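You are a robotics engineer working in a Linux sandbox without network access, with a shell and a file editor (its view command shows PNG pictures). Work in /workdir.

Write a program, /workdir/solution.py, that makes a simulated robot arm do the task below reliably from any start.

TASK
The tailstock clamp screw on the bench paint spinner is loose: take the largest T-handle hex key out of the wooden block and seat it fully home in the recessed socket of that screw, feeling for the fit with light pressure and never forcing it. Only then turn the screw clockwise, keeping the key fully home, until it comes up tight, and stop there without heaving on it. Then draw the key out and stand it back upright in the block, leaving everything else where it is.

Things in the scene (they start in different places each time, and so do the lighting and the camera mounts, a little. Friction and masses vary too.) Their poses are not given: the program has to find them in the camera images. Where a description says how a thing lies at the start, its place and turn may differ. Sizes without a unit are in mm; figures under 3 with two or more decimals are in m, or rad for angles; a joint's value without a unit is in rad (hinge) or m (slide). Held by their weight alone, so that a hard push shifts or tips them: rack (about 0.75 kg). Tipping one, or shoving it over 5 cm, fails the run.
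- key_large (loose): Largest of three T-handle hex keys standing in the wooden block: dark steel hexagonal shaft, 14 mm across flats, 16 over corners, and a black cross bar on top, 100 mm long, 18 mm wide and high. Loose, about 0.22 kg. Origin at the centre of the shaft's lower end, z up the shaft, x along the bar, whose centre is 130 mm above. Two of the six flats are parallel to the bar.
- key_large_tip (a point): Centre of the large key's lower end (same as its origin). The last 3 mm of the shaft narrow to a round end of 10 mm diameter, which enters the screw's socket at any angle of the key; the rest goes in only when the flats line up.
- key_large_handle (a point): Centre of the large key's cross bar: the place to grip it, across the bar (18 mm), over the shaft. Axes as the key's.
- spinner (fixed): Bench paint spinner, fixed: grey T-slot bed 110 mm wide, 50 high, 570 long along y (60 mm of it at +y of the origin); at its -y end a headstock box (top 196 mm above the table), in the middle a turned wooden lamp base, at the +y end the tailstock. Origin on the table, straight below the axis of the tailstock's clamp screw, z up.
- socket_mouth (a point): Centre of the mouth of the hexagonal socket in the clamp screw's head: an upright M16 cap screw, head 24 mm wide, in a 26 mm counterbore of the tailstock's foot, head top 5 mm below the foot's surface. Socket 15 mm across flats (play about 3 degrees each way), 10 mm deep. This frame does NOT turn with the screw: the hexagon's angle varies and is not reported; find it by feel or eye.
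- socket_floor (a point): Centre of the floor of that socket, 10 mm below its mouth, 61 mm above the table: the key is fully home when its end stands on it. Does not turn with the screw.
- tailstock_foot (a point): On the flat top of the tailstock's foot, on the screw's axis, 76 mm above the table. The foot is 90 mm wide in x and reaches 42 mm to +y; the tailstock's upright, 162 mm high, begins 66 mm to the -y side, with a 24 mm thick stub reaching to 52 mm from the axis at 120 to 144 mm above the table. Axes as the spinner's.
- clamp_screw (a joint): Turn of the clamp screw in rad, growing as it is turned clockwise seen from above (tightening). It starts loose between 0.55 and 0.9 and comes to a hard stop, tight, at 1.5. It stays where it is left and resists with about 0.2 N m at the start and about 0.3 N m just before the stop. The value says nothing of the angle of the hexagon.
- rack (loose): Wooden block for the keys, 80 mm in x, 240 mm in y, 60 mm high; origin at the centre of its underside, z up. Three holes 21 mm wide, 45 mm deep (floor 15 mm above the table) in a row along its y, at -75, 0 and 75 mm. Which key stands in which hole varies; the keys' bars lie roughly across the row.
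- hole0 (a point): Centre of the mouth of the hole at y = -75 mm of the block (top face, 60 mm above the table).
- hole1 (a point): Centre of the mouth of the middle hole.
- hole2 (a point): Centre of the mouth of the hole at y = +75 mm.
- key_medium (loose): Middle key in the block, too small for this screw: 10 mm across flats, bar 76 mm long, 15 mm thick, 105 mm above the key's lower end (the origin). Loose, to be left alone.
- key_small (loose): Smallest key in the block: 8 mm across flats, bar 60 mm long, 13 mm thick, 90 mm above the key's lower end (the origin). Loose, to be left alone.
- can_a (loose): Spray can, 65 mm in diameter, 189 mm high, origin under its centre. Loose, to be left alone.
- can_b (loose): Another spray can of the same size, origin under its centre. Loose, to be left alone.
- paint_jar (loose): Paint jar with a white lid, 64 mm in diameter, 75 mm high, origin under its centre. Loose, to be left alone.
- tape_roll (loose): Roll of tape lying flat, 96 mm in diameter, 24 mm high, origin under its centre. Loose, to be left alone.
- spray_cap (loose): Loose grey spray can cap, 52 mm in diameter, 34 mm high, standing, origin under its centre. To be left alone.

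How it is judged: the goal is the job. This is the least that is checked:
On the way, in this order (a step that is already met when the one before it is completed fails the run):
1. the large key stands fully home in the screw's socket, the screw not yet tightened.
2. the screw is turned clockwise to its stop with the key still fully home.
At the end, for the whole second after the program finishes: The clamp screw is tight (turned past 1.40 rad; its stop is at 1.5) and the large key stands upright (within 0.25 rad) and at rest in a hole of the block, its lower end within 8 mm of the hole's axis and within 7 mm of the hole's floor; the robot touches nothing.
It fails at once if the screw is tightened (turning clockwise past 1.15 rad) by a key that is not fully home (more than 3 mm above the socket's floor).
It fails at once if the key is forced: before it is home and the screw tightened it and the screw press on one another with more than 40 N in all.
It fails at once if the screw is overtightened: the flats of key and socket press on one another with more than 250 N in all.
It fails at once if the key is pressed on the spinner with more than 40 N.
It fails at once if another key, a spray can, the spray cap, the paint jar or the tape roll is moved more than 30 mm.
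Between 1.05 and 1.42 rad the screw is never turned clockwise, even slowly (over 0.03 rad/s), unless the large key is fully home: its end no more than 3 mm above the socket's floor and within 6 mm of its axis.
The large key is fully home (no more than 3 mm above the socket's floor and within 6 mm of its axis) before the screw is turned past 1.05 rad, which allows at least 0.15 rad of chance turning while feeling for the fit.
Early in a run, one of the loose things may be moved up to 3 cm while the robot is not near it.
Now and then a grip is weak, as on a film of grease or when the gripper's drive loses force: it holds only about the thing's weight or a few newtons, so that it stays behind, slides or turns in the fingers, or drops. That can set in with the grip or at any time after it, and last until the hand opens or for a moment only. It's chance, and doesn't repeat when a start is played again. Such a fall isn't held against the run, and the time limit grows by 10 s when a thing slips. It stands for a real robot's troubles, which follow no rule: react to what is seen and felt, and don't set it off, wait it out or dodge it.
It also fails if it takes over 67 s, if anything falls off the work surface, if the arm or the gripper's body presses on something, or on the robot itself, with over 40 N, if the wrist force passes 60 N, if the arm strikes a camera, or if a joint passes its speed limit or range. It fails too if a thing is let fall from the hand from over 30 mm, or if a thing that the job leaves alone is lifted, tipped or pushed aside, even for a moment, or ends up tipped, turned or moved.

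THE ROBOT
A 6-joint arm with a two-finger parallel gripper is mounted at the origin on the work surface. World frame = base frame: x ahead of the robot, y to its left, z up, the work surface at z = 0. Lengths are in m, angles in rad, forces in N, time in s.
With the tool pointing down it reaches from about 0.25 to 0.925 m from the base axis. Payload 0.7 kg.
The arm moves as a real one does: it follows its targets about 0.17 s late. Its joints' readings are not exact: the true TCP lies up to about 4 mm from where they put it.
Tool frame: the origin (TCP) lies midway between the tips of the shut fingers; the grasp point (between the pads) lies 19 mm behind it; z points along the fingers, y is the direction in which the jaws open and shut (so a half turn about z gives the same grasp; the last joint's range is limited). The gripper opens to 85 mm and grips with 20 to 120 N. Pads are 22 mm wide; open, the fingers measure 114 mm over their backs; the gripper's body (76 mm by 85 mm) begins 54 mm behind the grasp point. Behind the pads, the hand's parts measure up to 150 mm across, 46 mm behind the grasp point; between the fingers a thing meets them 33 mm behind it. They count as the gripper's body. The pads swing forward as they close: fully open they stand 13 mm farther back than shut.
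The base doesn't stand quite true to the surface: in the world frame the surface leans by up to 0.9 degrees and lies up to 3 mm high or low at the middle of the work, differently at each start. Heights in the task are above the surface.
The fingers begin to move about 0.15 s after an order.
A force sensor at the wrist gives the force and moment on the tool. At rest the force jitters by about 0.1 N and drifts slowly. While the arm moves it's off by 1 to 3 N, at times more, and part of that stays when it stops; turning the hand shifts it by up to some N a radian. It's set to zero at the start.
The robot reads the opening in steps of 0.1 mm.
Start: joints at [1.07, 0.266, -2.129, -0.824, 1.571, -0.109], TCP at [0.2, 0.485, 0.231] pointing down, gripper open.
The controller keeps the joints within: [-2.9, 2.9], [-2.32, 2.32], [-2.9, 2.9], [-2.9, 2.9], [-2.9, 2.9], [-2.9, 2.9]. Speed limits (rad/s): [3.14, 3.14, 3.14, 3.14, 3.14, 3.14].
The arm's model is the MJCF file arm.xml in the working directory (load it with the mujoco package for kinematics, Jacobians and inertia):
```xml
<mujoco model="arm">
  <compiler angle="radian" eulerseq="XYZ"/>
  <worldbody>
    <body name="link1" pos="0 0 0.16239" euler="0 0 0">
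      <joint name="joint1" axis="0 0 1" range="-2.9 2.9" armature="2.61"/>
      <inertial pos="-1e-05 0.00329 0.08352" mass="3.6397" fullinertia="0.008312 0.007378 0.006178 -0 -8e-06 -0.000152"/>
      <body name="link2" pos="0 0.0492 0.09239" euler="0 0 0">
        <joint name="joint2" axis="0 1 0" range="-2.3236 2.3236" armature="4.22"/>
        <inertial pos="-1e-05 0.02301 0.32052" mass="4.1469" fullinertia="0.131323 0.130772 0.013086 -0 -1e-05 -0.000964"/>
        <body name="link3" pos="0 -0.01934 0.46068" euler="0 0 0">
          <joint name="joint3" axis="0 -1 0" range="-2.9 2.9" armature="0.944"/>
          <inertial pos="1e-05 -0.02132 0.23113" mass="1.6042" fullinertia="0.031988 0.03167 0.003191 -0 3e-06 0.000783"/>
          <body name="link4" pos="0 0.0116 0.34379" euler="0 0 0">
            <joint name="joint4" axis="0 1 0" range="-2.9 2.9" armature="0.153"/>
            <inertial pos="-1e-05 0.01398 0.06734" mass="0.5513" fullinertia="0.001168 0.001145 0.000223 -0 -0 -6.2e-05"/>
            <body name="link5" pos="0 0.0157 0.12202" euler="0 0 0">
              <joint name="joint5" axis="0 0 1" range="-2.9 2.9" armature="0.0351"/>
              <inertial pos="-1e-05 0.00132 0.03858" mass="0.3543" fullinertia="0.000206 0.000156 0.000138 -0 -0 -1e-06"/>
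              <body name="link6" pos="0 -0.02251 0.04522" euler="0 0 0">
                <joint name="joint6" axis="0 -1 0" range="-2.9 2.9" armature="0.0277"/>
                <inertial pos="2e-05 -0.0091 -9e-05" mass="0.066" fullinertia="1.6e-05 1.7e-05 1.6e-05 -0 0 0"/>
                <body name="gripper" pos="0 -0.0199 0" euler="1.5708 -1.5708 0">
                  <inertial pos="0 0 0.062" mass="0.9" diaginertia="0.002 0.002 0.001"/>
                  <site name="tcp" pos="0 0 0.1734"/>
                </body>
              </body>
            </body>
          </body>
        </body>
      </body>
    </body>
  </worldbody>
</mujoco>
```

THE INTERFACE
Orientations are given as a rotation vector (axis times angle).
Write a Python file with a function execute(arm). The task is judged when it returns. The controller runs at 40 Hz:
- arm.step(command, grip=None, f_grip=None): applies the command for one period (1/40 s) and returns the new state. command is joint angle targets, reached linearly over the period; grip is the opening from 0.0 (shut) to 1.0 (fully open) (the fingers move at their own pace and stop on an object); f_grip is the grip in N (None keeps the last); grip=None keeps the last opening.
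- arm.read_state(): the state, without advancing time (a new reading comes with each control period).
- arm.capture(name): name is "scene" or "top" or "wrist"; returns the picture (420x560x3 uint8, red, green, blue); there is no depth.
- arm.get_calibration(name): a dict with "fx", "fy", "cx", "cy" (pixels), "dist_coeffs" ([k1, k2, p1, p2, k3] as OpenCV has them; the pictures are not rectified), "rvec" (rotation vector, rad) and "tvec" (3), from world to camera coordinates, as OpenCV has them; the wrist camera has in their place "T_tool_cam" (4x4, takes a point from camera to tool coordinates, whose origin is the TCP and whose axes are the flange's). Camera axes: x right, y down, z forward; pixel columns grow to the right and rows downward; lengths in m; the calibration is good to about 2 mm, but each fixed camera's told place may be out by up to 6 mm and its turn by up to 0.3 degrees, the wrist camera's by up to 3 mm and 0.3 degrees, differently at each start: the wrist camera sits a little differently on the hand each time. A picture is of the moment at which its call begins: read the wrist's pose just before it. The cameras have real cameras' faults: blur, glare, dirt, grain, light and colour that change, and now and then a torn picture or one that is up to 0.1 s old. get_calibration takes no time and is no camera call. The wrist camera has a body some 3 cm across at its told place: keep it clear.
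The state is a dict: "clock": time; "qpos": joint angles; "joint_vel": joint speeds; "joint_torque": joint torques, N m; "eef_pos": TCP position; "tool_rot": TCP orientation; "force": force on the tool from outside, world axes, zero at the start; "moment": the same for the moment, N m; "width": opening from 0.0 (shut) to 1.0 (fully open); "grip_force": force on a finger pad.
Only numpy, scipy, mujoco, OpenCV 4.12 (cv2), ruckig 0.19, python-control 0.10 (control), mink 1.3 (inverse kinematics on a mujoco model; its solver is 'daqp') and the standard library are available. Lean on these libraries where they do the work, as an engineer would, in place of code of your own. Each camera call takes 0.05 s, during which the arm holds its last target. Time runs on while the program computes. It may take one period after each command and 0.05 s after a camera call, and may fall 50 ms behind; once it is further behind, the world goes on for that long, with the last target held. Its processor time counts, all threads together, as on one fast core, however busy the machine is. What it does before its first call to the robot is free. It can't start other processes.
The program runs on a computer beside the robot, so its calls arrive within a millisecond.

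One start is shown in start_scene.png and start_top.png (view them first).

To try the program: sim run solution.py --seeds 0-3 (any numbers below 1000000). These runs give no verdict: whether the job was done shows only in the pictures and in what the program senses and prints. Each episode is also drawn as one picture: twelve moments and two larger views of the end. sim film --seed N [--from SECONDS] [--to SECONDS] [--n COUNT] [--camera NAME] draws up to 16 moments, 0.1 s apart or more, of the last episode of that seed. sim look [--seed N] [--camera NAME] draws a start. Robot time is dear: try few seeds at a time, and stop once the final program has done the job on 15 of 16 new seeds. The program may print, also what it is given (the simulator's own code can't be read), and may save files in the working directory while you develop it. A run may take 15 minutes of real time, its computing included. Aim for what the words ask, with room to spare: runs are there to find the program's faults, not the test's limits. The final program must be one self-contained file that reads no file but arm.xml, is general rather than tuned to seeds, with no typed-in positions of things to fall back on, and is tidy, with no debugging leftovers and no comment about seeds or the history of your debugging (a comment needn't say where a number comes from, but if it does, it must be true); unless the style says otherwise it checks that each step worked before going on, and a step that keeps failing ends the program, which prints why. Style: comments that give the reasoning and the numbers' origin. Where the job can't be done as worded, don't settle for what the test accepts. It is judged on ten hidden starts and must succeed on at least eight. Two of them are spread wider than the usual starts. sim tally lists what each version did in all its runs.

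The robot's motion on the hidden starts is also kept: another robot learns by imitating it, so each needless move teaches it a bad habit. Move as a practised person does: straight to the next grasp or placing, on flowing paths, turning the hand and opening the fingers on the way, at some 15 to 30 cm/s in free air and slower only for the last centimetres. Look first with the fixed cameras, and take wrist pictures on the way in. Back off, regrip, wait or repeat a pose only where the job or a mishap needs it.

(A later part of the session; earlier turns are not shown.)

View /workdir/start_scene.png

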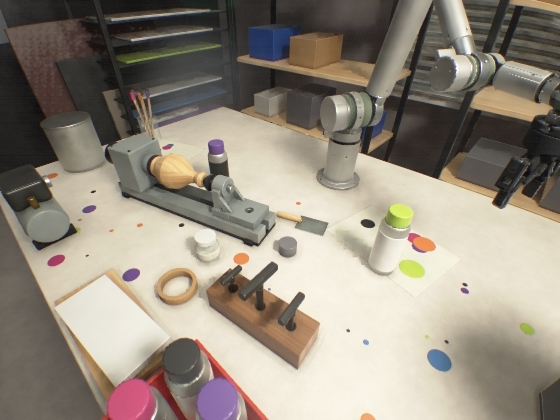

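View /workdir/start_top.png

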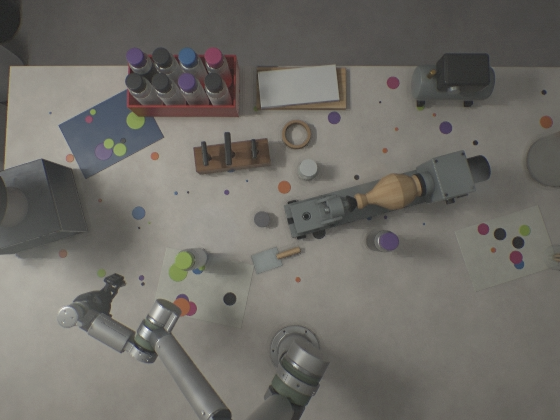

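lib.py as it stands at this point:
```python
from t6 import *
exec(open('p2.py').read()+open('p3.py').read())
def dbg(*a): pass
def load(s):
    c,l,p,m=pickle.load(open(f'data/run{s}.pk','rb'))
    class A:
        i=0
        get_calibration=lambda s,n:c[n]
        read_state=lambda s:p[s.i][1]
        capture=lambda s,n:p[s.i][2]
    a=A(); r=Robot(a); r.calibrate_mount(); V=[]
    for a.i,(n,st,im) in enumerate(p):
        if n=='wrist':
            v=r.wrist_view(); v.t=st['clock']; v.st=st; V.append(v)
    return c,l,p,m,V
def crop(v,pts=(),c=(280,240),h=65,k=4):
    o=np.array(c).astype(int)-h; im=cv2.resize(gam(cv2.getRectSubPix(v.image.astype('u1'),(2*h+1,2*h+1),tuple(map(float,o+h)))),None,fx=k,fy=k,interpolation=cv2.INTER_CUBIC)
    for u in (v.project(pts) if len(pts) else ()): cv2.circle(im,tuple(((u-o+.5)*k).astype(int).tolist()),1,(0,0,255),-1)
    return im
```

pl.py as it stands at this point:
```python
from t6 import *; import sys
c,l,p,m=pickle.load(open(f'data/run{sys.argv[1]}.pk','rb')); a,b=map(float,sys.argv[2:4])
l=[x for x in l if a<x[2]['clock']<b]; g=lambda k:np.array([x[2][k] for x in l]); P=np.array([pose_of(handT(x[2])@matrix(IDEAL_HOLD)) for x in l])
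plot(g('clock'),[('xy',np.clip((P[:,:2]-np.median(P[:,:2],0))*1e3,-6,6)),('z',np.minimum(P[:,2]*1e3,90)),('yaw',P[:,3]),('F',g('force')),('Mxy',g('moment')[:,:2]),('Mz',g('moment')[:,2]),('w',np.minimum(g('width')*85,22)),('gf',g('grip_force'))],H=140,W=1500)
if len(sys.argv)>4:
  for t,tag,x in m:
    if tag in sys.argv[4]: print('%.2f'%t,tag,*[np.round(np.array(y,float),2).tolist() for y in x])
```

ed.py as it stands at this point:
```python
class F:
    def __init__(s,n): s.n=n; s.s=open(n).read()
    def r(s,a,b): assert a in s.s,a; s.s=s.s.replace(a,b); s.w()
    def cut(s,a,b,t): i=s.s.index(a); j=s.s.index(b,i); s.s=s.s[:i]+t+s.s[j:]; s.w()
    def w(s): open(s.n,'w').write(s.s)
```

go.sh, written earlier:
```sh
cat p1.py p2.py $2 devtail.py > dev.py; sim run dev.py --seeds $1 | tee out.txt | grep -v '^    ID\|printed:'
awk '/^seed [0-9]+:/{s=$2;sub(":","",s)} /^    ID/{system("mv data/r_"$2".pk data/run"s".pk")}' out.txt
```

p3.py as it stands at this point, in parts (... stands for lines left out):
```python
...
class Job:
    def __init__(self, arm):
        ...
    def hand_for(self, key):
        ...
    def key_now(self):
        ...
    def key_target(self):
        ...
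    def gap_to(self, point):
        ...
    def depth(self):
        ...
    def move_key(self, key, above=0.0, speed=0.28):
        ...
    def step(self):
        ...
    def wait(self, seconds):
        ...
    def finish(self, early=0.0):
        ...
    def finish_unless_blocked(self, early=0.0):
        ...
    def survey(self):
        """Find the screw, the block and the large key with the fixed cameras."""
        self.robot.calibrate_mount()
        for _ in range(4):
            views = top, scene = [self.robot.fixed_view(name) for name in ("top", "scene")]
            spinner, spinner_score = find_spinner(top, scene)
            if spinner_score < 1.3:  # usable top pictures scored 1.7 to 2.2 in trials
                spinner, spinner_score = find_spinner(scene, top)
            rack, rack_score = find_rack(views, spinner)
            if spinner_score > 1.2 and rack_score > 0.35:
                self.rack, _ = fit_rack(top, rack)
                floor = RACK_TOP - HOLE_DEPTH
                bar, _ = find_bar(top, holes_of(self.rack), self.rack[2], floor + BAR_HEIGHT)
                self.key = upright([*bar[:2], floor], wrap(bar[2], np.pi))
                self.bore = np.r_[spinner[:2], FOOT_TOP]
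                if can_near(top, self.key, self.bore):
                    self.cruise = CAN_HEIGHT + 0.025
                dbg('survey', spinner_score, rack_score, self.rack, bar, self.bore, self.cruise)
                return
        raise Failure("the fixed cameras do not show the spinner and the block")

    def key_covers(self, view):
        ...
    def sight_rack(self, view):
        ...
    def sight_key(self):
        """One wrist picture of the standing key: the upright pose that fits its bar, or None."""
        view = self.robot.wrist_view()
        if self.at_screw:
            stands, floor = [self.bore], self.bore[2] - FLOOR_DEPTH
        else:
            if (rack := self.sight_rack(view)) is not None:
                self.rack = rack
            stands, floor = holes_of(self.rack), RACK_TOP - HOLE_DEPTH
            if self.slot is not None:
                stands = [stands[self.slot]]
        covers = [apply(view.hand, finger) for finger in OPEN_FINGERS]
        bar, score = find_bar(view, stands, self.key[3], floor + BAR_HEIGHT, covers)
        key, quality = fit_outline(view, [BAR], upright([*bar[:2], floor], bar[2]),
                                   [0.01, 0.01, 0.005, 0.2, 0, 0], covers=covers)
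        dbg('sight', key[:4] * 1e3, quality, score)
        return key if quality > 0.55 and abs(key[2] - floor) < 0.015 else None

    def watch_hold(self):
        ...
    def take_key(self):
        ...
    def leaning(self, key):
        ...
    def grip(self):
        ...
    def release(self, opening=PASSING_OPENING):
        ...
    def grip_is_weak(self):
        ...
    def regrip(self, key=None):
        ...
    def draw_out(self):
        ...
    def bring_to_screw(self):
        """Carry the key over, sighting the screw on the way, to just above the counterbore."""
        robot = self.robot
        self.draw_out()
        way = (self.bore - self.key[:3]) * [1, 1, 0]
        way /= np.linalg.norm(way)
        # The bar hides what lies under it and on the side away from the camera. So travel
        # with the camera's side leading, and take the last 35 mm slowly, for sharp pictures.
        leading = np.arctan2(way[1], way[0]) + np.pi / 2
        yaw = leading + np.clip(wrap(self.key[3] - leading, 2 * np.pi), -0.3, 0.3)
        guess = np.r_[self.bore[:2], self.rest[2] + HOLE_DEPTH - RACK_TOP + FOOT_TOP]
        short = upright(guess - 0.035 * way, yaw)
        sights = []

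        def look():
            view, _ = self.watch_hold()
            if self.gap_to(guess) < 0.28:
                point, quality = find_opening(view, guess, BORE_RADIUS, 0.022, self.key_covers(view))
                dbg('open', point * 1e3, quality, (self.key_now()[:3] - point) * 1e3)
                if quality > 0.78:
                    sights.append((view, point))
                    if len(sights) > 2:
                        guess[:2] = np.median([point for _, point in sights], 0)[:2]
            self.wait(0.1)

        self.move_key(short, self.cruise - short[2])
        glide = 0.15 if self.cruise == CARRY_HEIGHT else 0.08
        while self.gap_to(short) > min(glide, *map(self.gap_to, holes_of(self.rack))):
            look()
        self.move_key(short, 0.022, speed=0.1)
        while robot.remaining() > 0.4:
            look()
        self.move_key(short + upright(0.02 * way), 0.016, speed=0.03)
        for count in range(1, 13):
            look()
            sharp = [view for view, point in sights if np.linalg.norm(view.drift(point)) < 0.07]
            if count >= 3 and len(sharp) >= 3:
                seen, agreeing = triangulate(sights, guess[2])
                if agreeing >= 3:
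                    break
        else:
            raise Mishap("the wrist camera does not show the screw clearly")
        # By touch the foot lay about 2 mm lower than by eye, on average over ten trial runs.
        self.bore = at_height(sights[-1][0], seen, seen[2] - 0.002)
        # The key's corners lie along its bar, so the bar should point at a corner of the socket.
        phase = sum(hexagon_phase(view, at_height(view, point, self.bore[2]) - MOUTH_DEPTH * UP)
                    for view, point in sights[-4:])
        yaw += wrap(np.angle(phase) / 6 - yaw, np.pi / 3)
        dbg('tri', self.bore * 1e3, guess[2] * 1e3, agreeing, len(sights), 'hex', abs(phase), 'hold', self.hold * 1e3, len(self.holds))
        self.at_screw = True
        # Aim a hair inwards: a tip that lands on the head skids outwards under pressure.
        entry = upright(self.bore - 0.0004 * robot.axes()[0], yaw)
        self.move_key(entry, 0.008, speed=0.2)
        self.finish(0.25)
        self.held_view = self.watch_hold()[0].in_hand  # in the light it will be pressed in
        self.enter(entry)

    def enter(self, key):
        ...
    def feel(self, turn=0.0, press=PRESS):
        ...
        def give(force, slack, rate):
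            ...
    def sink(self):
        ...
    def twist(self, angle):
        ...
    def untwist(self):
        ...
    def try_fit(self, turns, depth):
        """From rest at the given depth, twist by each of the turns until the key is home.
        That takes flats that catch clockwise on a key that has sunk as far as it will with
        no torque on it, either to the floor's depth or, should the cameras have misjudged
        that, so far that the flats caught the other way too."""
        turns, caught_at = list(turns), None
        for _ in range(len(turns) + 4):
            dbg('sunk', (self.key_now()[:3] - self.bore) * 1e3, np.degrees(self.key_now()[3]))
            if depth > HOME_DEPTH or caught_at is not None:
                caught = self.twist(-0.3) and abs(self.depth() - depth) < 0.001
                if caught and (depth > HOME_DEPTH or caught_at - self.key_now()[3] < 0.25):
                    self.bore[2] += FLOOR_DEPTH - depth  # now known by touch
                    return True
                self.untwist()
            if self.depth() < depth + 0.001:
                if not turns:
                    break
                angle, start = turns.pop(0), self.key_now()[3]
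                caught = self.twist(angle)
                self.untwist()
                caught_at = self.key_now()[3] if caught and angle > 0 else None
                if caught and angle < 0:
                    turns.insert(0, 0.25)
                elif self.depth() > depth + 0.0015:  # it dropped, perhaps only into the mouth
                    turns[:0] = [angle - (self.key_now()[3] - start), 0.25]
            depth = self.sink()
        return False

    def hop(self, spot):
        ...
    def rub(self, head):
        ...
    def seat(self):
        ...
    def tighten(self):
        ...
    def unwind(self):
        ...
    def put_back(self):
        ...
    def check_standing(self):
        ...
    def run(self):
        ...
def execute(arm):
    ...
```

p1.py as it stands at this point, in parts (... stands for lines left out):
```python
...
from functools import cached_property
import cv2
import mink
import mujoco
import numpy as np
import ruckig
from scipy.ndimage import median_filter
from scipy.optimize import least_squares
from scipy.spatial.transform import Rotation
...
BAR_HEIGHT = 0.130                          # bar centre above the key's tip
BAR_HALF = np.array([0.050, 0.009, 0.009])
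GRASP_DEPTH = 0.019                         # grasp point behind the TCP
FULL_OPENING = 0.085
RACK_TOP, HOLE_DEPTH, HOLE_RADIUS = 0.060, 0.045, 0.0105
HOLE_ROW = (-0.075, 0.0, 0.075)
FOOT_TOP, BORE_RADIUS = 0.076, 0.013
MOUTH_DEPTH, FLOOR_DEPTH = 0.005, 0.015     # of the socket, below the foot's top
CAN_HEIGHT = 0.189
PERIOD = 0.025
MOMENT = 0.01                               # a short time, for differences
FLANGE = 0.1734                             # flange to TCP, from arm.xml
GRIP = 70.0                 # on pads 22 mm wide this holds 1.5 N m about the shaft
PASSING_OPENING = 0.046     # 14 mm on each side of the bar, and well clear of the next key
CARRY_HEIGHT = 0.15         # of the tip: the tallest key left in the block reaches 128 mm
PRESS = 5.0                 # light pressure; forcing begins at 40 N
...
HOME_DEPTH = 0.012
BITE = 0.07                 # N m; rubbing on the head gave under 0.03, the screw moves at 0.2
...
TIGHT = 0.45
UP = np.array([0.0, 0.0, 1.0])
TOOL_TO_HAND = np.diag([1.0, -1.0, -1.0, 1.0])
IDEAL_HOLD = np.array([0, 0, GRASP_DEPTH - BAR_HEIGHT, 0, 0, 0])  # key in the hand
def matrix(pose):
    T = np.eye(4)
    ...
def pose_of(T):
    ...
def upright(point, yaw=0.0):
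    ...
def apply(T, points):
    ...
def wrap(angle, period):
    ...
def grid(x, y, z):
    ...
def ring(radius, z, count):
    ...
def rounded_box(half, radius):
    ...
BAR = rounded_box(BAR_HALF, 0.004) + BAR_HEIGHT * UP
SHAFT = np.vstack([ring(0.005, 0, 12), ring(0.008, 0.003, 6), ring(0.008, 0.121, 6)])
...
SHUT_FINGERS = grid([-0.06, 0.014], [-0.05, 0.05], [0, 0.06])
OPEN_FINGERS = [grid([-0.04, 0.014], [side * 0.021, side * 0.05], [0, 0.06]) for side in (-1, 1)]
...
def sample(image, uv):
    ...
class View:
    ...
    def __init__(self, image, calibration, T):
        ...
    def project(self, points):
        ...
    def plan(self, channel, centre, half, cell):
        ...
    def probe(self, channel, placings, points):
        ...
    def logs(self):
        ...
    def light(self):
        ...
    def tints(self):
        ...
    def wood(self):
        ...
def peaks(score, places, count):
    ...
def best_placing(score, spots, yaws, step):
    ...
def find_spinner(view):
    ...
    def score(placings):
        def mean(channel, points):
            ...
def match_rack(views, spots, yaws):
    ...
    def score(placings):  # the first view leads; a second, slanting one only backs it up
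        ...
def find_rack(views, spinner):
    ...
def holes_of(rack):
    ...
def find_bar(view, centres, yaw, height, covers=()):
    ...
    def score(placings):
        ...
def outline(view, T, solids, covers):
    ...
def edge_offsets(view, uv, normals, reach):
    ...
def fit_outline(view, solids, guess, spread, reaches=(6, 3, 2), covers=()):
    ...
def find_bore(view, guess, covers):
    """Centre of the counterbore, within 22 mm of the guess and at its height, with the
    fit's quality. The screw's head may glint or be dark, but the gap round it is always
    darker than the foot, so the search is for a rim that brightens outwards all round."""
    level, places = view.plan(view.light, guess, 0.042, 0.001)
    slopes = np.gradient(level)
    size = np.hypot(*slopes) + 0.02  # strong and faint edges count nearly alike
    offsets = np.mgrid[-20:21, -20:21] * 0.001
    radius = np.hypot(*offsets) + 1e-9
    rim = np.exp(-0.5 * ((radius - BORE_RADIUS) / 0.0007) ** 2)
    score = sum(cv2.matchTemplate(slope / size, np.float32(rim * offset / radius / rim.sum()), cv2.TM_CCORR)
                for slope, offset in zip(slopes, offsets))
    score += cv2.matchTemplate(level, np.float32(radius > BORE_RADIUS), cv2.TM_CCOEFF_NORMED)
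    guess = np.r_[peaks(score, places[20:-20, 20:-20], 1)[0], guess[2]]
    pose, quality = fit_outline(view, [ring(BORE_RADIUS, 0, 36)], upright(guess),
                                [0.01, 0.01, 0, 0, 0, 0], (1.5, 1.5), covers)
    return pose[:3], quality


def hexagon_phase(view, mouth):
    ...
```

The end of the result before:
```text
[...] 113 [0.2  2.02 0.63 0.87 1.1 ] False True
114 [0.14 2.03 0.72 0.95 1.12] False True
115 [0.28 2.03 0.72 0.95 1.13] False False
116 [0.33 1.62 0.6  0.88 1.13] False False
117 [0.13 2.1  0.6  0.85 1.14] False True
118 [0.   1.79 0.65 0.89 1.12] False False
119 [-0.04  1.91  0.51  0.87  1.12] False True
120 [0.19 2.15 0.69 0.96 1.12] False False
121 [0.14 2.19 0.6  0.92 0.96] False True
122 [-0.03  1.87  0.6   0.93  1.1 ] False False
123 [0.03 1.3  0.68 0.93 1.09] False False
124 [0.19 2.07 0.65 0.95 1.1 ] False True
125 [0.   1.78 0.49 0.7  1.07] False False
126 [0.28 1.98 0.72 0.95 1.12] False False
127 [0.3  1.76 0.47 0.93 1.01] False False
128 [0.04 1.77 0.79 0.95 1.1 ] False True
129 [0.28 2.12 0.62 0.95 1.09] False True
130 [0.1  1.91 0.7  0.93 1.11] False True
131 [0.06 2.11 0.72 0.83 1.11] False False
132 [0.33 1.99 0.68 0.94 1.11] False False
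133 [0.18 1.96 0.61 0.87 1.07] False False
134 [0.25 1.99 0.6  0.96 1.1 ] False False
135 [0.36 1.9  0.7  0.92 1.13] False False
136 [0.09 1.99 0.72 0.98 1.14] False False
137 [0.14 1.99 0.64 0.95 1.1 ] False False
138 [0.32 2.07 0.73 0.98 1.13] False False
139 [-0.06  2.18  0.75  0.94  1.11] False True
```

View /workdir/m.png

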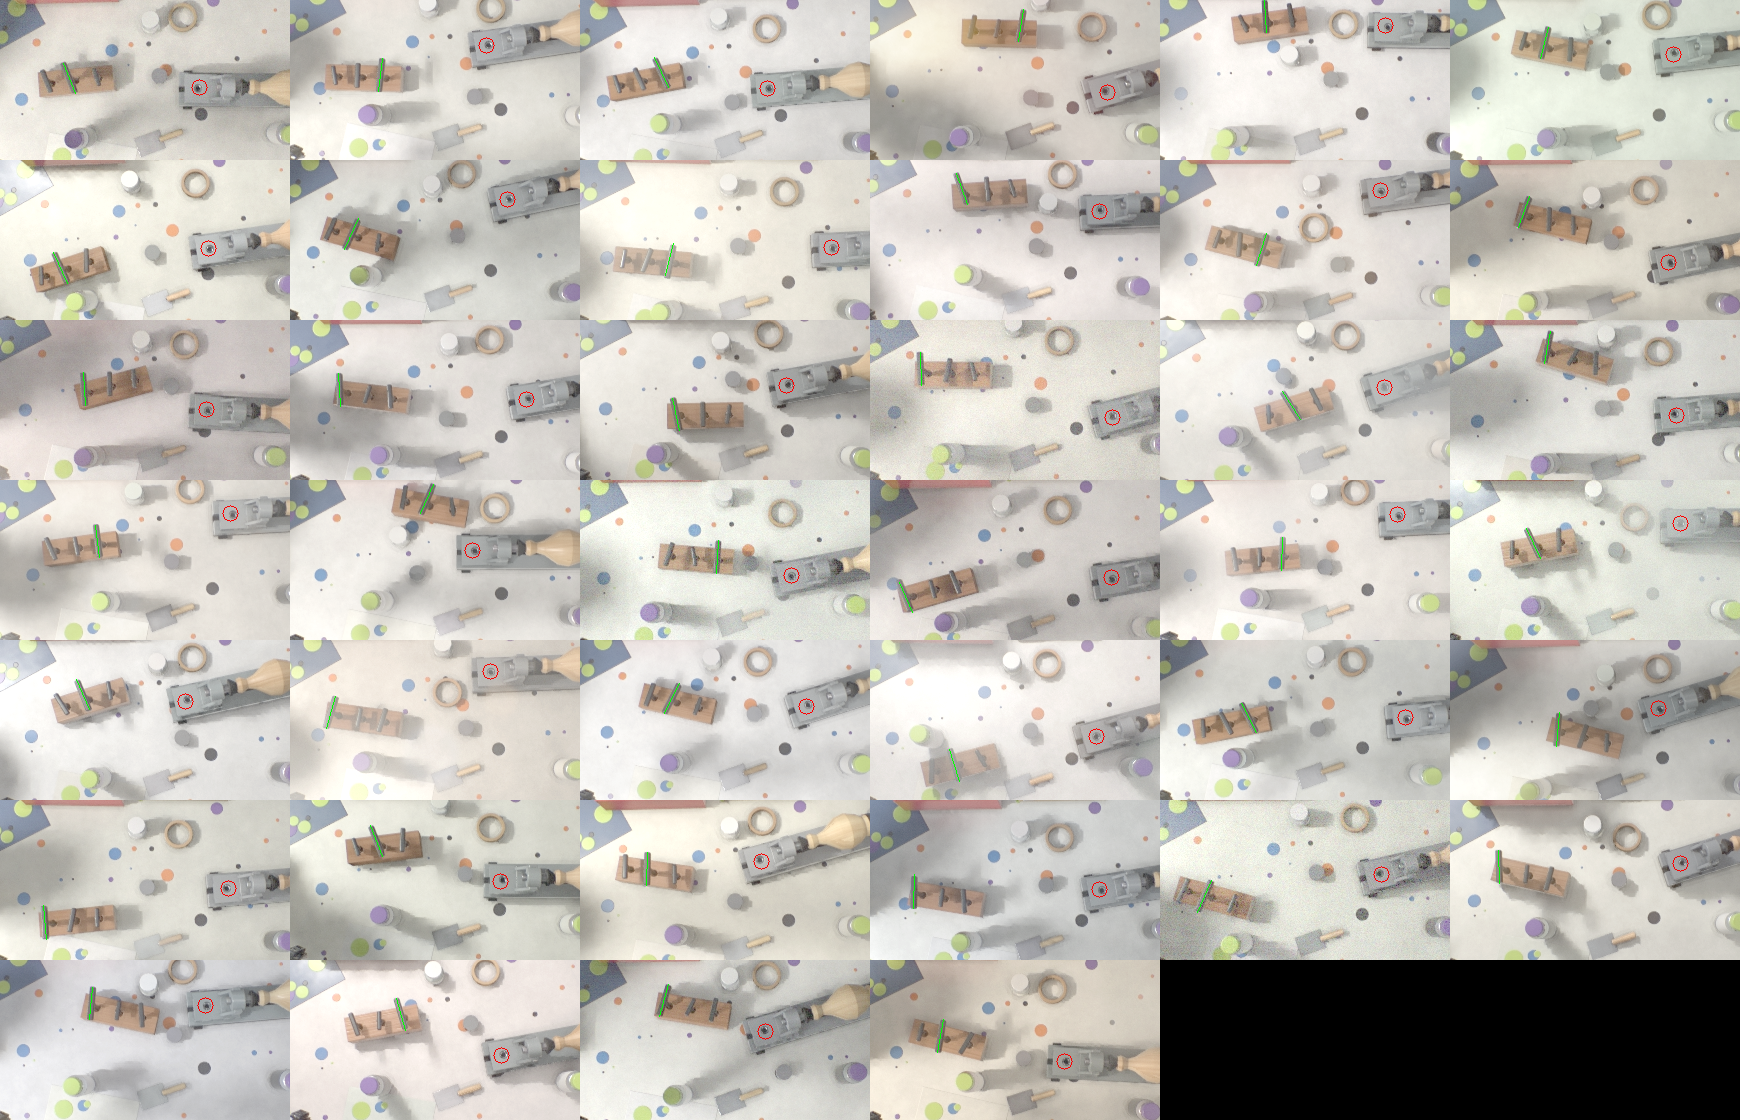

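```bash
cd /workdir; sed -i 's/spinner_score < 1.3:  # usable top pictures scored 1.7 to 2.2 in trials/spinner_score < 1.1:  # right finds scored 1.3 (in glare) to 2.2 in trials/; s/spinner_score > 1.2 and rack_score > 0.35/spinner_score >= 1.1 and rack_score > 0.3/' p3.py
python -c "
from lib import *
for s in (3,4,5,6,7,8,9,12,14,16,17,18,19,20):
    c,l,p,m,V=load(s); tr=[x for x in m if x[1]=='tri'][0]; v=[v for v in V if v.t<tr[0]][-1]; sp,a=find_spinner(v,v); print(s,sp[:2]*1e3-tr[2][0][:2],round(a,2))
"; for s in 107 119 127 123; do sh go.sh $s; done
```

```text
3 [ 169.88 -321.06] 1.71
4 [-32.58 -71.27] 1.54
5 [ 1.96 -7.93] 1.84
6 [53.75 14.43] 1.41
7 [3.27 4.01] 1.83
8 [ 2.74 -1.  ] 2.12
9 [-7.15 -3.94] 1.14
12 [0.74 4.87] 1.75
14 [3.37 0.19] 1.96
16 [ 4.56 -6.04] 1.97
17 [-3.99  5.93] 1.98
18 [1.43 5.25] 1.82
19 [-1.24 -5.56] 1.86
20 [ 11.9  -60.88] 1.59
seed 107: ran (24.49 s, 0.07 s of it while the program computed)
  peaks (forces smoothed over 0.04 s; joint_speed as a share of its limit): {'wrist_N': 12.79, 'joint_speed': 0.28}
    0.15 survey 1.95 0.74 [0.49, 0.34, -0.27] [0.49, 0.34, -0.39] [0.61, -0.14, 0.08] 0.15
    2.27 off -3.41 -0.71 9.88
    7.92 tri [609.33, -135.99, 69.01] 70.88 5.0 6.0 hex 0.17 hold [-1.17, -0.4, -111.2, 0.0, 0.0, 0.0] 7.0
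    10.97 sunk [0.68, -0.36, -11.16] -25.63
    11.55 twist 0.15 0.1 1.0 11.2
    11.72 sunk [0.97, -0.65, -11.2] -20.97
    12.55 twist -0.3 -0.2 1.0 11.21
    15.95 tight 0.97 0.33 [0.83, -2.18, -15.06]
    21.70 down [0.2, 0.2, 0.58] [-1.26, -0.29] [-1.37, -0.31, -111.0, 0.0, 0.0, 0.0]
    23.12 stands [0.15, 1.45, -2.1]
    Done: the screw is tight and the key stands in the block.
    peak Mz 0.51
seed 107 drawn, picture: /workdir/pics/film_47_107.png
1 run
seed 119: ran (45.48 s, 0.13 s of it while the program computed)
  peaks (forces smoothed over 0.04 s; joint_speed as a share of its limit): {'wrist_N': 15.28, 'joint_speed': 0.36}
    0.20 survey 2.06 0.64 [0.65, 0.16, -0.18] [0.66, 0.16, -0.4] [0.52, 0.02, 0.08] 0.15
    3.80 off -3.31 -2.08 12.8
    Mishap: the wrist camera does not show the screw clearly
    13.70 down [0.35, 0.11, -0.35] [-0.89, 0.07] [-0.17, 0.52, -111.89, 0.0, 0.0, 0.0]
    14.95 off -2.36 -2.09 11.42
    Mishap: the wrist camera does not show the screw clearly
    24.88 down [0.29, -0.04, -0.63] [-1.14, 0.09] [0.22, 0.23, -110.78, 0.0, 0.0, 0.0]
    26.12 off -2.76 -2.07 11.17
    30.73 tri [511.98, 6.97, 72.29] 73.8 5.0 8.0 hex 0.13 hold [0.67, 0.04, -110.42, 0.0, 0.0, 0.0] 2.0
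    33.25 SLIDE -4.0
    The key is loose in the fingers: gripping it again.
    34.48 sunk [0.98, -0.12, -13.81] -35.49
    35.12 twist -0.3 -0.12 1.0 13.85
    37.80 tight 0.82 0.3 [1.04, -0.72, -15.1]
    42.67 down [0.41, 0.0, 0.31] [-0.99, -0.13] [0.67, 0.04, -111.0, 0.0, 0.0, 0.0]
    44.10 stands [-4.56, 1.13, 5.77]
    Done: the screw is tight and the key stands in the block.
    peak Mz 0.54
seed 119 drawn, picture: /workdir/pics/film_48_119.png
1 run
seed 127: ran (22.32 s)
  peaks (forces smoothed over 0.04 s; joint_speed as a share of its limit): {'wrist_N': 12.92, 'joint_speed': 0.24}
    0.15 survey 1.93 0.49 [0.36, 0.28, 0.27] [0.35, 0.29, 0.34] [0.45, -0.15, 0.08] 0.15
    2.02 off -1.17 -0.22 10.08
    6.92 tri [449.45, -148.79, 69.49] 71.08 9.0 10.0 hex 0.21 hold [0.98, 0.43, -111.9, 0.0, 0.0, 0.0] 5.0
    10.10 sunk [0.84, -0.38, -13.33] 32.62
    10.75 twist -0.3 -0.12 1.0 13.36
    13.95 tight 0.93 0.29 [1.41, -1.47, -15.01]
    19.60 down [0.08, 0.42, 0.18] [-0.27, -0.01] [0.83, 0.42, -111.5, 0.0, 0.0, 0.0]
    21.02 stands [-0.41, 0.51, -0.81]
    Done: the screw is tight and the key stands in the block.
    peak Mz 0.50
seed 127 drawn, picture: /workdir/pics/film_49_127.png
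1 run
seed 123: ran (22.25 s)
  peaks (forces smoothed over 0.04 s; joint_speed as a share of its limit): {'wrist_N': 10.1, 'joint_speed': 0.28}
    0.15 survey 1.46 0.7 [0.53, 0.3, 0.2] [0.53, 0.3, 0.49] [0.61, -0.16, 0.08] 0.15
    2.50 off 0.1 -1.21 15.44
    7.40 tri [606.0, -163.4, 73.08] 76.44 9.0 10.0 hex 0.16 hold [-0.38, 1.05, -110.71, 0.0, 0.0, 0.0] 7.0
    10.90 sunk [0.48, -0.19, -14.51] 53.61
    11.57 twist -0.3 -0.12 1.0 14.55
    13.78 tight 0.73 0.31 [0.92, -0.89, -15.0]
    19.52 down [0.16, 0.36, 0.59] [-0.75, 0.13] [-0.32, 0.85, -110.96, 0.0, 0.0, 0.0]
    20.95 stands [1.83, -0.51, 0.26]
    Done: the screw is tight and the key stands in the block.
    peak Mz 0.51
seed 123 drawn, picture: /workdir/pics/film_50_123.png
1 run
```

```bash
cd /workdir; python pl.py 107 0 9 sight,open | head -22;  python pl.py 119 31 39 open,hold,sight | head -32; cp m.png n.png; python -c "
from lib import *
c,l,p,m,V=load(119); I=[]
for t,tag,x in m:
  if tag=='open' and t<9:
    v=min(V,key=lambda v:abs(v.t+.05-t)); I.append(crop(v,ring(.013,0,16)+x[0]/1e3,v.project(x[0]/1e3),40,4))
I=I[:10]
c,l,p,m,V=load(107)
for t,tag,x in [x for x in m if x[1]=='sight'][2:7]:
    v=min(V,key=lambda v:abs(v.t+.05-t)); T=matrix(upright(x[0][:3]/1e3,x[0][3]/1e3)); I.append(cv2.resize(crop(v,apply(T,outline(v,T,[BAR],[apply(v.hand,f) for f in OPEN_FINGERS])[0]),(275,245),60,4),(324,324),interpolation=3))
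mont(I,5)"
```

View /workdir/m.png

View /workdir/n.png

```text
1.38 sight [485.75, 354.47, 9.66, -395.58] 0.7 1.15
1.52 sight [490.47, 348.99, 11.73, -423.0] 0.84 1.18
1.68 sight [489.37, 350.24, 10.14, -408.01] 0.86 1.19
1.82 sight [487.75, 351.0, 9.88, -396.72] 0.93 1.19
1.98 sight [486.7, 351.38, 11.02, -391.36] 0.98 1.19
2.12 sight [485.28, 352.13, 8.07, -395.61] 0.96 1.19
2.27 sight [485.24, 352.07, 7.84, -393.48] 0.97 1.19
5.88 open [610.99, -135.93, 70.88] 0.68 [-64.9, 264.53, 81.62]
6.03 open [611.08, -136.57, 70.88] 0.76 [-58.25, 223.93, 81.54]
6.17 open [609.63, -135.14, 70.88] 0.71 [-45.01, 182.4, 83.62]
6.33 open [610.0, -135.95, 70.88] 0.68 [-35.03, 142.57, 83.69]
6.47 open [610.57, -135.71, 70.88] 0.74 [-25.82, 102.38, 83.71]
6.62 open [610.48, -136.87, 70.88] 0.82 [-17.22, 70.33, 82.08]
6.78 open [610.19, -136.14, 70.88] 1.0 [-12.56, 47.97, 72.8]
6.92 open [612.7, -138.14, 70.88] 0.97 [-9.44, 38.16, 59.34]
7.08 open [609.89, -136.25, 70.88] 1.0 [-6.96, 33.1, 42.29]
7.22 open [609.35, -136.03, 70.88] 0.76 [-7.2, 31.01, 28.14]
7.38 open [609.41, -136.03, 70.88] 0.77 [-6.49, 27.15, 21.76]
7.53 open [609.31, -136.06, 70.88] 0.77 [-6.63, 23.3, 18.63]
7.67 open [609.93, -136.08, 70.88] 0.95 [-7.63, 19.58, 16.05]
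7.83 open [609.78, -136.23, 70.88] 0.97 [-4.83, 15.4, 15.88]
18.80 open [497.85, 346.8, 54.88] 0.41 [4.17, 7.78, 0.0]
2.30 sight [660.0, 146.3, 10.51, -406.84] 0.79 1.2
2.45 sight [659.85, 147.07, 12.88, -415.27] 0.91 1.16
2.60 sight [661.55, 157.09, 9.78, -733.29] 0.27 0.88
2.75 sight [660.8, 85.54, 13.34, 477.75] 0.31 0.83
2.90 sight [656.25, 149.8, 10.74, -402.38] 0.89 1.09
3.05 sight [658.54, 155.04, 22.53, -763.77] 0.38 1.1
3.20 sight [658.58, 154.97, 22.06, -766.8] 0.41 1.09
3.35 sight [659.33, 155.75, 19.45, -757.83] 0.35 1.11
3.50 sight [658.32, 146.96, 27.29, -404.87] 0.78 0.98
3.65 sight [656.75, 149.49, 13.21, -399.83] 0.9 0.99
3.80 sight [656.88, 149.6, 12.73, -398.91] 0.85 0.97
6.05 open [511.55, 6.18, 73.8] 0.76 [144.86, 143.27, -8.55]
6.20 open [511.15, 5.9, 73.8] 0.8 [145.98, 143.67, 17.47]
6.35 open [510.49, 5.61, 73.8] 0.85 [145.22, 143.75, 43.25]
6.50 open [510.32, 5.82, 73.8] 0.87 [139.55, 140.34, 65.45]
6.65 open [509.12, 5.25, 73.8] 0.77 [125.24, 125.45, 76.29]
6.80 open [508.96, 5.04, 73.8] 0.81 [100.63, 103.04, 77.89]
6.95 hold [0.19, 0.49, -112.06, -1.06, 13.27, 4.64] 0.87 0.94
6.95 open [508.22, 7.8, 73.8] 0.75 [75.96, 76.54, 77.48]
7.10 hold [0.11, 0.54, -111.93, -0.87, 14.91, 4.89] 1.0 0.93
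7.10 open [509.86, 7.69, 73.8] 0.59 [53.0, 57.06, 77.85]
7.25 open [509.61, 8.03, 73.8] 0.53 [40.82, 44.75, 75.96]
7.40 open [511.87, 6.94, 73.8] 1.0 [33.72, 40.58, 68.54]
7.55 open [511.91, 6.92, 73.8] 0.97 [32.17, 39.11, 53.96]
7.70 open [510.84, 7.28, 73.8] 0.69 [32.51, 38.35, 38.27]
7.85 open [510.82, 7.32, 73.8] 0.66 [30.83, 37.2, 25.94]
8.00 open [511.16, 7.12, 73.8] 0.71 [27.81, 34.75, 20.87]
8.15 open [510.66, 7.37, 73.8] 0.64 [25.14, 31.52, 18.23]
8.30 open [510.86, 7.37, 73.8] 0.67 [21.17, 28.57, 15.41]
8.45 open [510.56, 7.55, 73.8] 0.59 [18.49, 25.58, 14.79]
8.60 open [510.69, 7.52, 73.8] 0.62 [17.19, 24.14, 15.43]
8.75 open [511.26, 7.03, 73.8] 0.74 [16.46, 24.38, 15.81]
```

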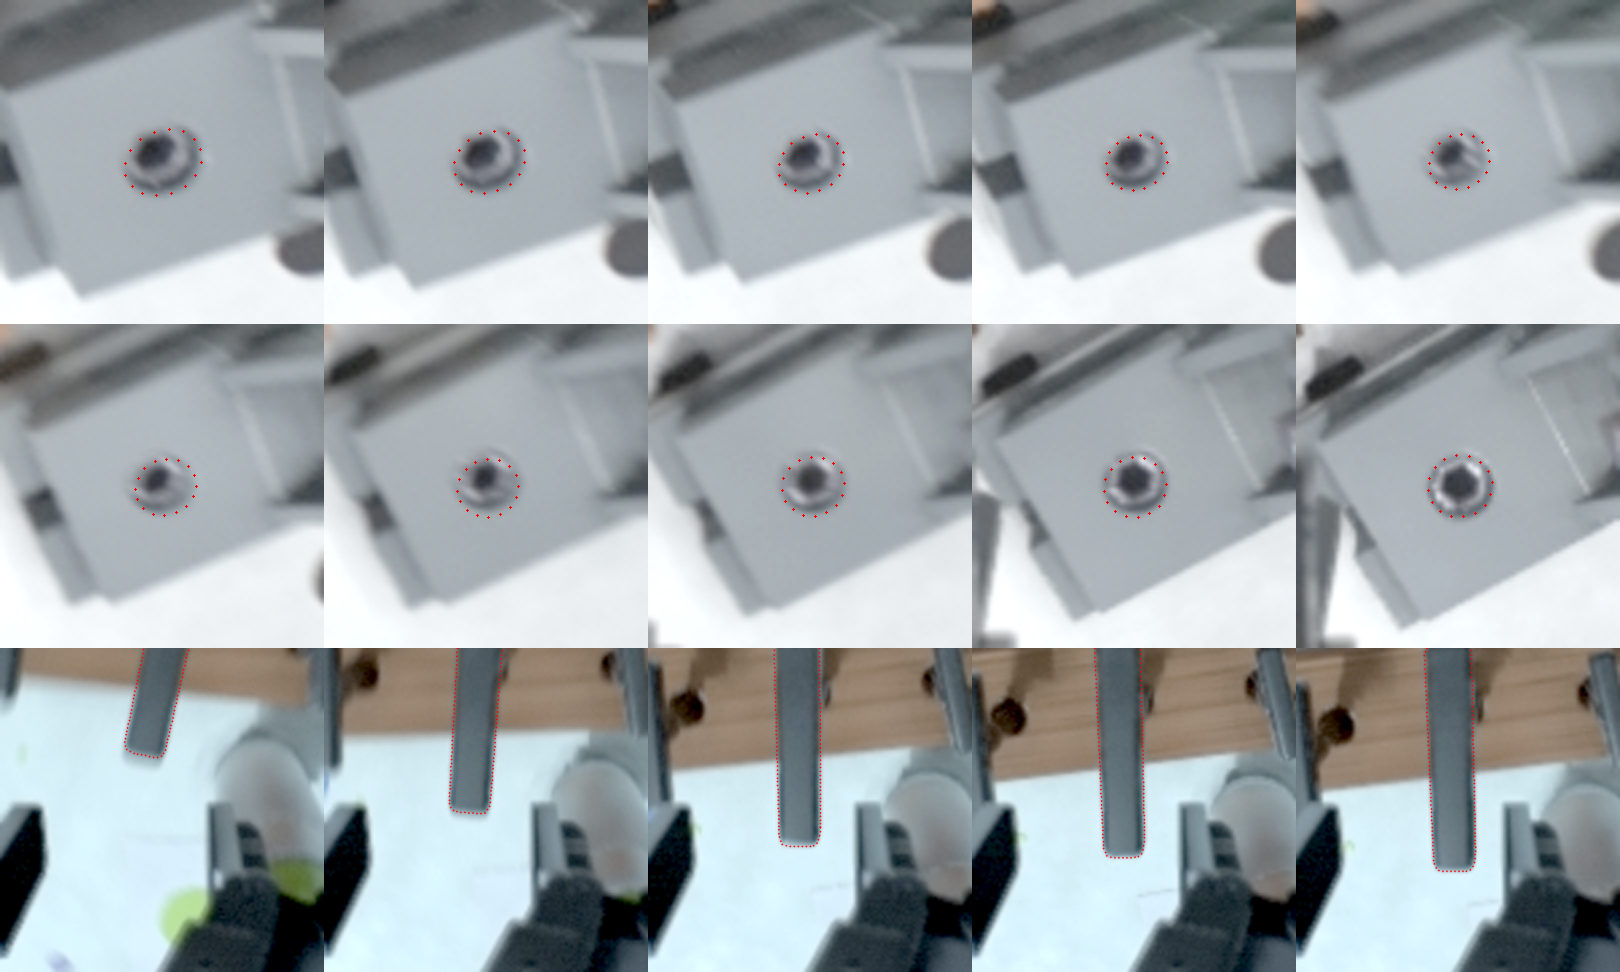

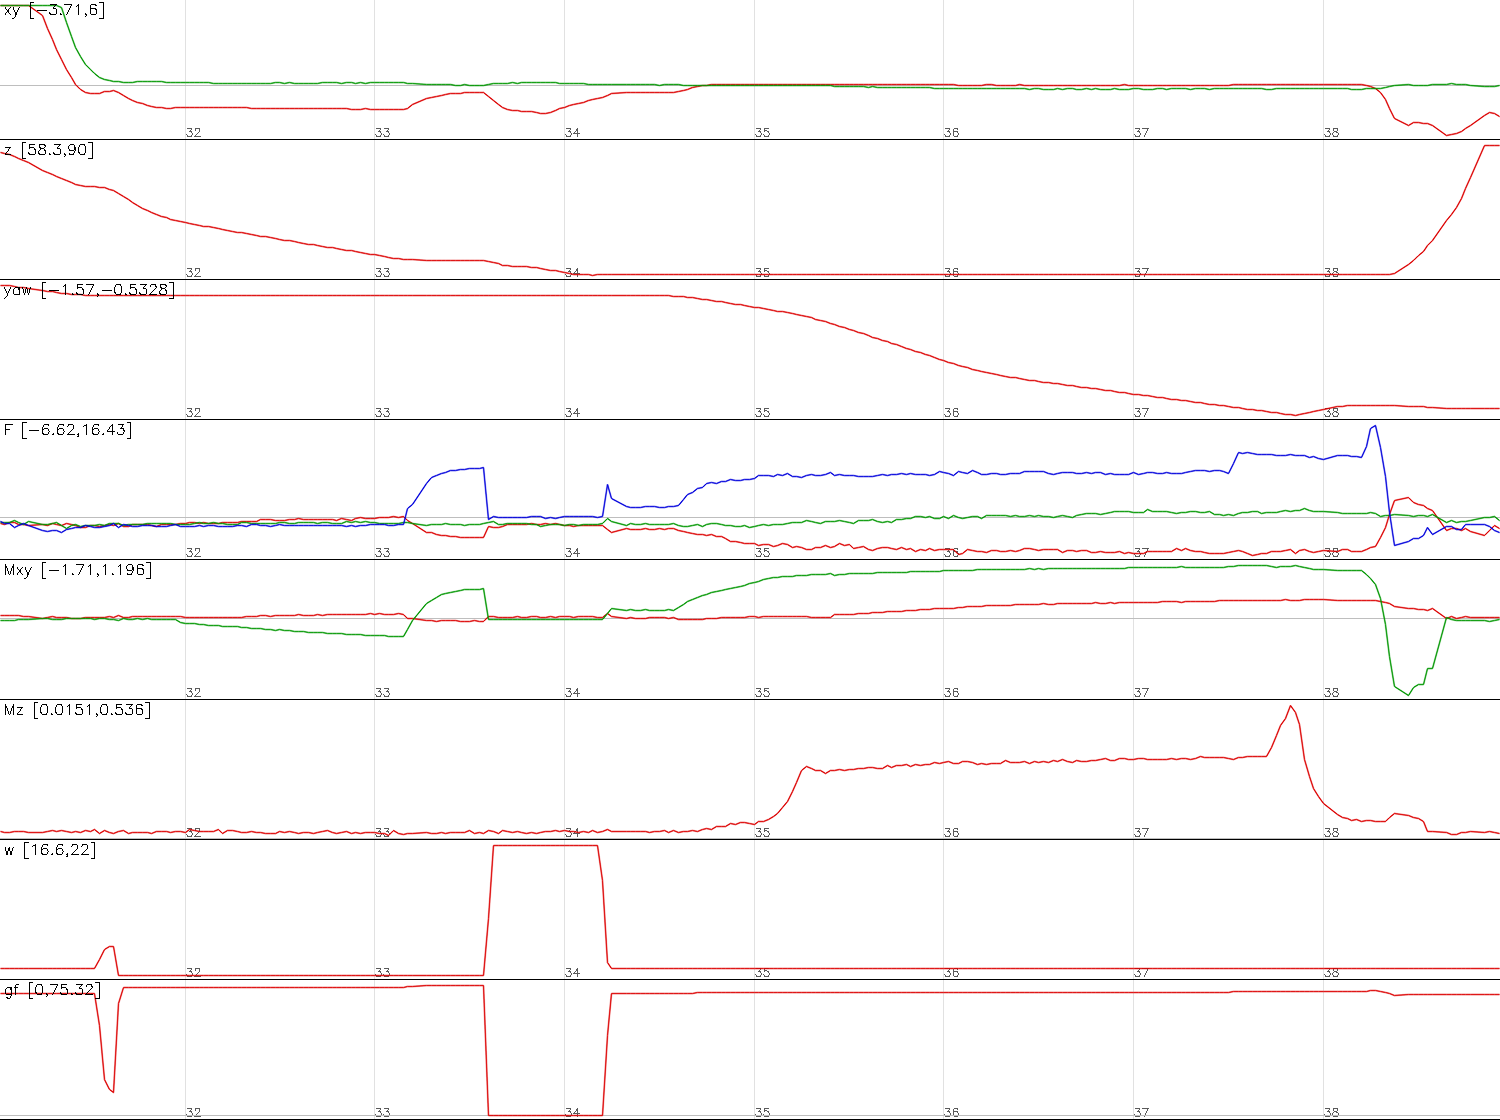

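```bash
cd /workdir; python - <<'E'
from ed import F
f=F('p1.py')
f.cut("    pose, quality = fit_outline(view, [ring(radius","    return pose[:3], quality",'''    # The dark socket, seen aslant, pulls that search aside; if need be, try starts round it.
    fits = []
    for start in guess + np.r_[np.zeros((1, 3)), ring(0.0017, 0, 6)]:
        fits.append(fit_outline(view, [ring(radius, 0, 36)], upright(start),
                                [0.01, 0.01, 0, 0, 0, 0], (1.5, 1.5), covers))
        if not 0 < fits[-1][1] < 0.9:
            break
    pose, quality = max(fits, key=lambda fit: fit[1])
''')
f=F('p3.py')
f.cut("        key, quality = fit_outline(view, [BAR]","        dbg('sight'",'''        guesses = upright([*bar[:2], floor], bar[2]), upright([*self.key[:2], floor], self.key[3])
        key, quality = max((fit_outline(view, [BAR], guess, [0.01, 0.01, 0.005, 0.2, 0, 0], covers=covers)
                            for guess in guesses), key=lambda fit: fit[1] - 10 * abs(fit[0][2] - floor))
''')
f.r("lay about 2 mm lower than by eye, on average over ten trial runs","lay about 1 mm lower than by eye, on average over trial runs"); f.r("seen[2] - 0.002","seen[2] - 0.001")
f.r("turns, caught_at = list(turns), None","turns, caught_loosening = list(turns), False")
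f.r("or caught_at is not None:","or caught_loosening:")
f.cut("                caught = self.twist(-0.3)","                    self.bore[2] +=","                if self.twist(-0.3) and abs(self.depth() - depth) < 0.001:\n")
f.r("caught_at = self.key_now()[3] if caught and angle > 0 else None","caught_loosening = caught and angle > 0")
E
cat > t18.py <<'E'
from lib import *
np.set_printoptions(precision=1)
for s in (3,4,5,6,7,8,12,13,14,16,17,107,119,123,127):
    c,l,p,m,V=load(s); S=[];Q=[]; T=0
    for t,tag,x in m:
        if tag=='open' and t<8.2:
            v=min(V,key=lambda v:abs(v.t+.05-t)); t0=time.time(); o,q=find_opening(v,x[0]/1e3,.013,.022,[apply(v.hand@matrix(IDEAL_HOLD),y) for y in (BAR,SHAFT)]); T=max(T,time.time()-t0); Q.append(int(q*100))
            if q>.78: S.append((v,o))
    o,n=triangulate(S,o[2]); tr=[x for x in m if x[1]=='tri'][0][2][0]; print(s,Q,o*1e3-tr,n,'%.3f'%T,[x[2][0][2].round(1) for x in m if x[1]=='sunk'][-1])
E
python t18.py
```

```text
3 [100, 100, 97, 94, 94, 94, 100, 100, 100, 100, 100] [ 0.9 -0.2  1.3] 9 0.026 -14.8
4 [100, 100, 96, 90, 100, 100, 100, 100, 100, 100] [-0.2 -0.1  1.1] 10 0.018 -14.0
5 [94, 91, 91, 97, 100, 100, 100, 100, 100, 100] [ 2.4 -0.5  1.4] 10 0.011 -17.3
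6 [97, 97, 91, 91, 82, 91, 100, 100, 100, 85] [ 0.9 -0.9 -0.9] 8 0.026 -16.3
7 [97, 94, 91, 97, 87, 93, 100, 100, 100, 100] [-0.4  0.  -1.4] 10 0.027 -19.0
8 [89, 89, 86, 74, 80, 82, 77, 100, 100, 100, 100] [-1.5  0.8 -4.2] 7 0.028 -20.7
12 [100, 94, 91, 91, 94, 97, 100, 100, 100, 100] [0.5 0.1 2.3] 9 0.034 -13.0
13 [89, 89, 91, 91, 91, 88, 100, 100, 100, 100, 100] [0.5 0.  1.8] 11 0.026 -16.0
14 [94, 94, 97, 91, 91, 100, 100, 100, 100] [0.4 0.2 2. ] 8 0.019 -12.8
16 [90, 96, 90, 90, 93, 100, 100, 100, 100] [0.5 0.  2. ] 8 0.010 -12.9
17 [90, 90, 81, 84, 84, 87, 100, 100, 100, 94] [0.4 0.1 1.5] 9 0.022 -17.0
107 [81, 83, 82, 82, 79, 90, 100, 97, 100, 92, 82, 94, 95, 97] [0.7 0.  2.9] 10 0.026 -11.2
119 [81, 80, 90, 87, 80, 80, 78, 71, 78, 100, 77, 75, 76, 92, 74] [ 0.1 -0.   2.3] 8 0.031 -13.8
123 [100, 100, 100, 100, 100, 100, 100, 100, 100, 100] [0.6 0.4 2. ] 9 0.009 -14.5
127 [90, 93, 93, 87, 93, 93, 100, 100, 100, 100] [0.5 0.2 2. ] 9 0.025 -13.3
```

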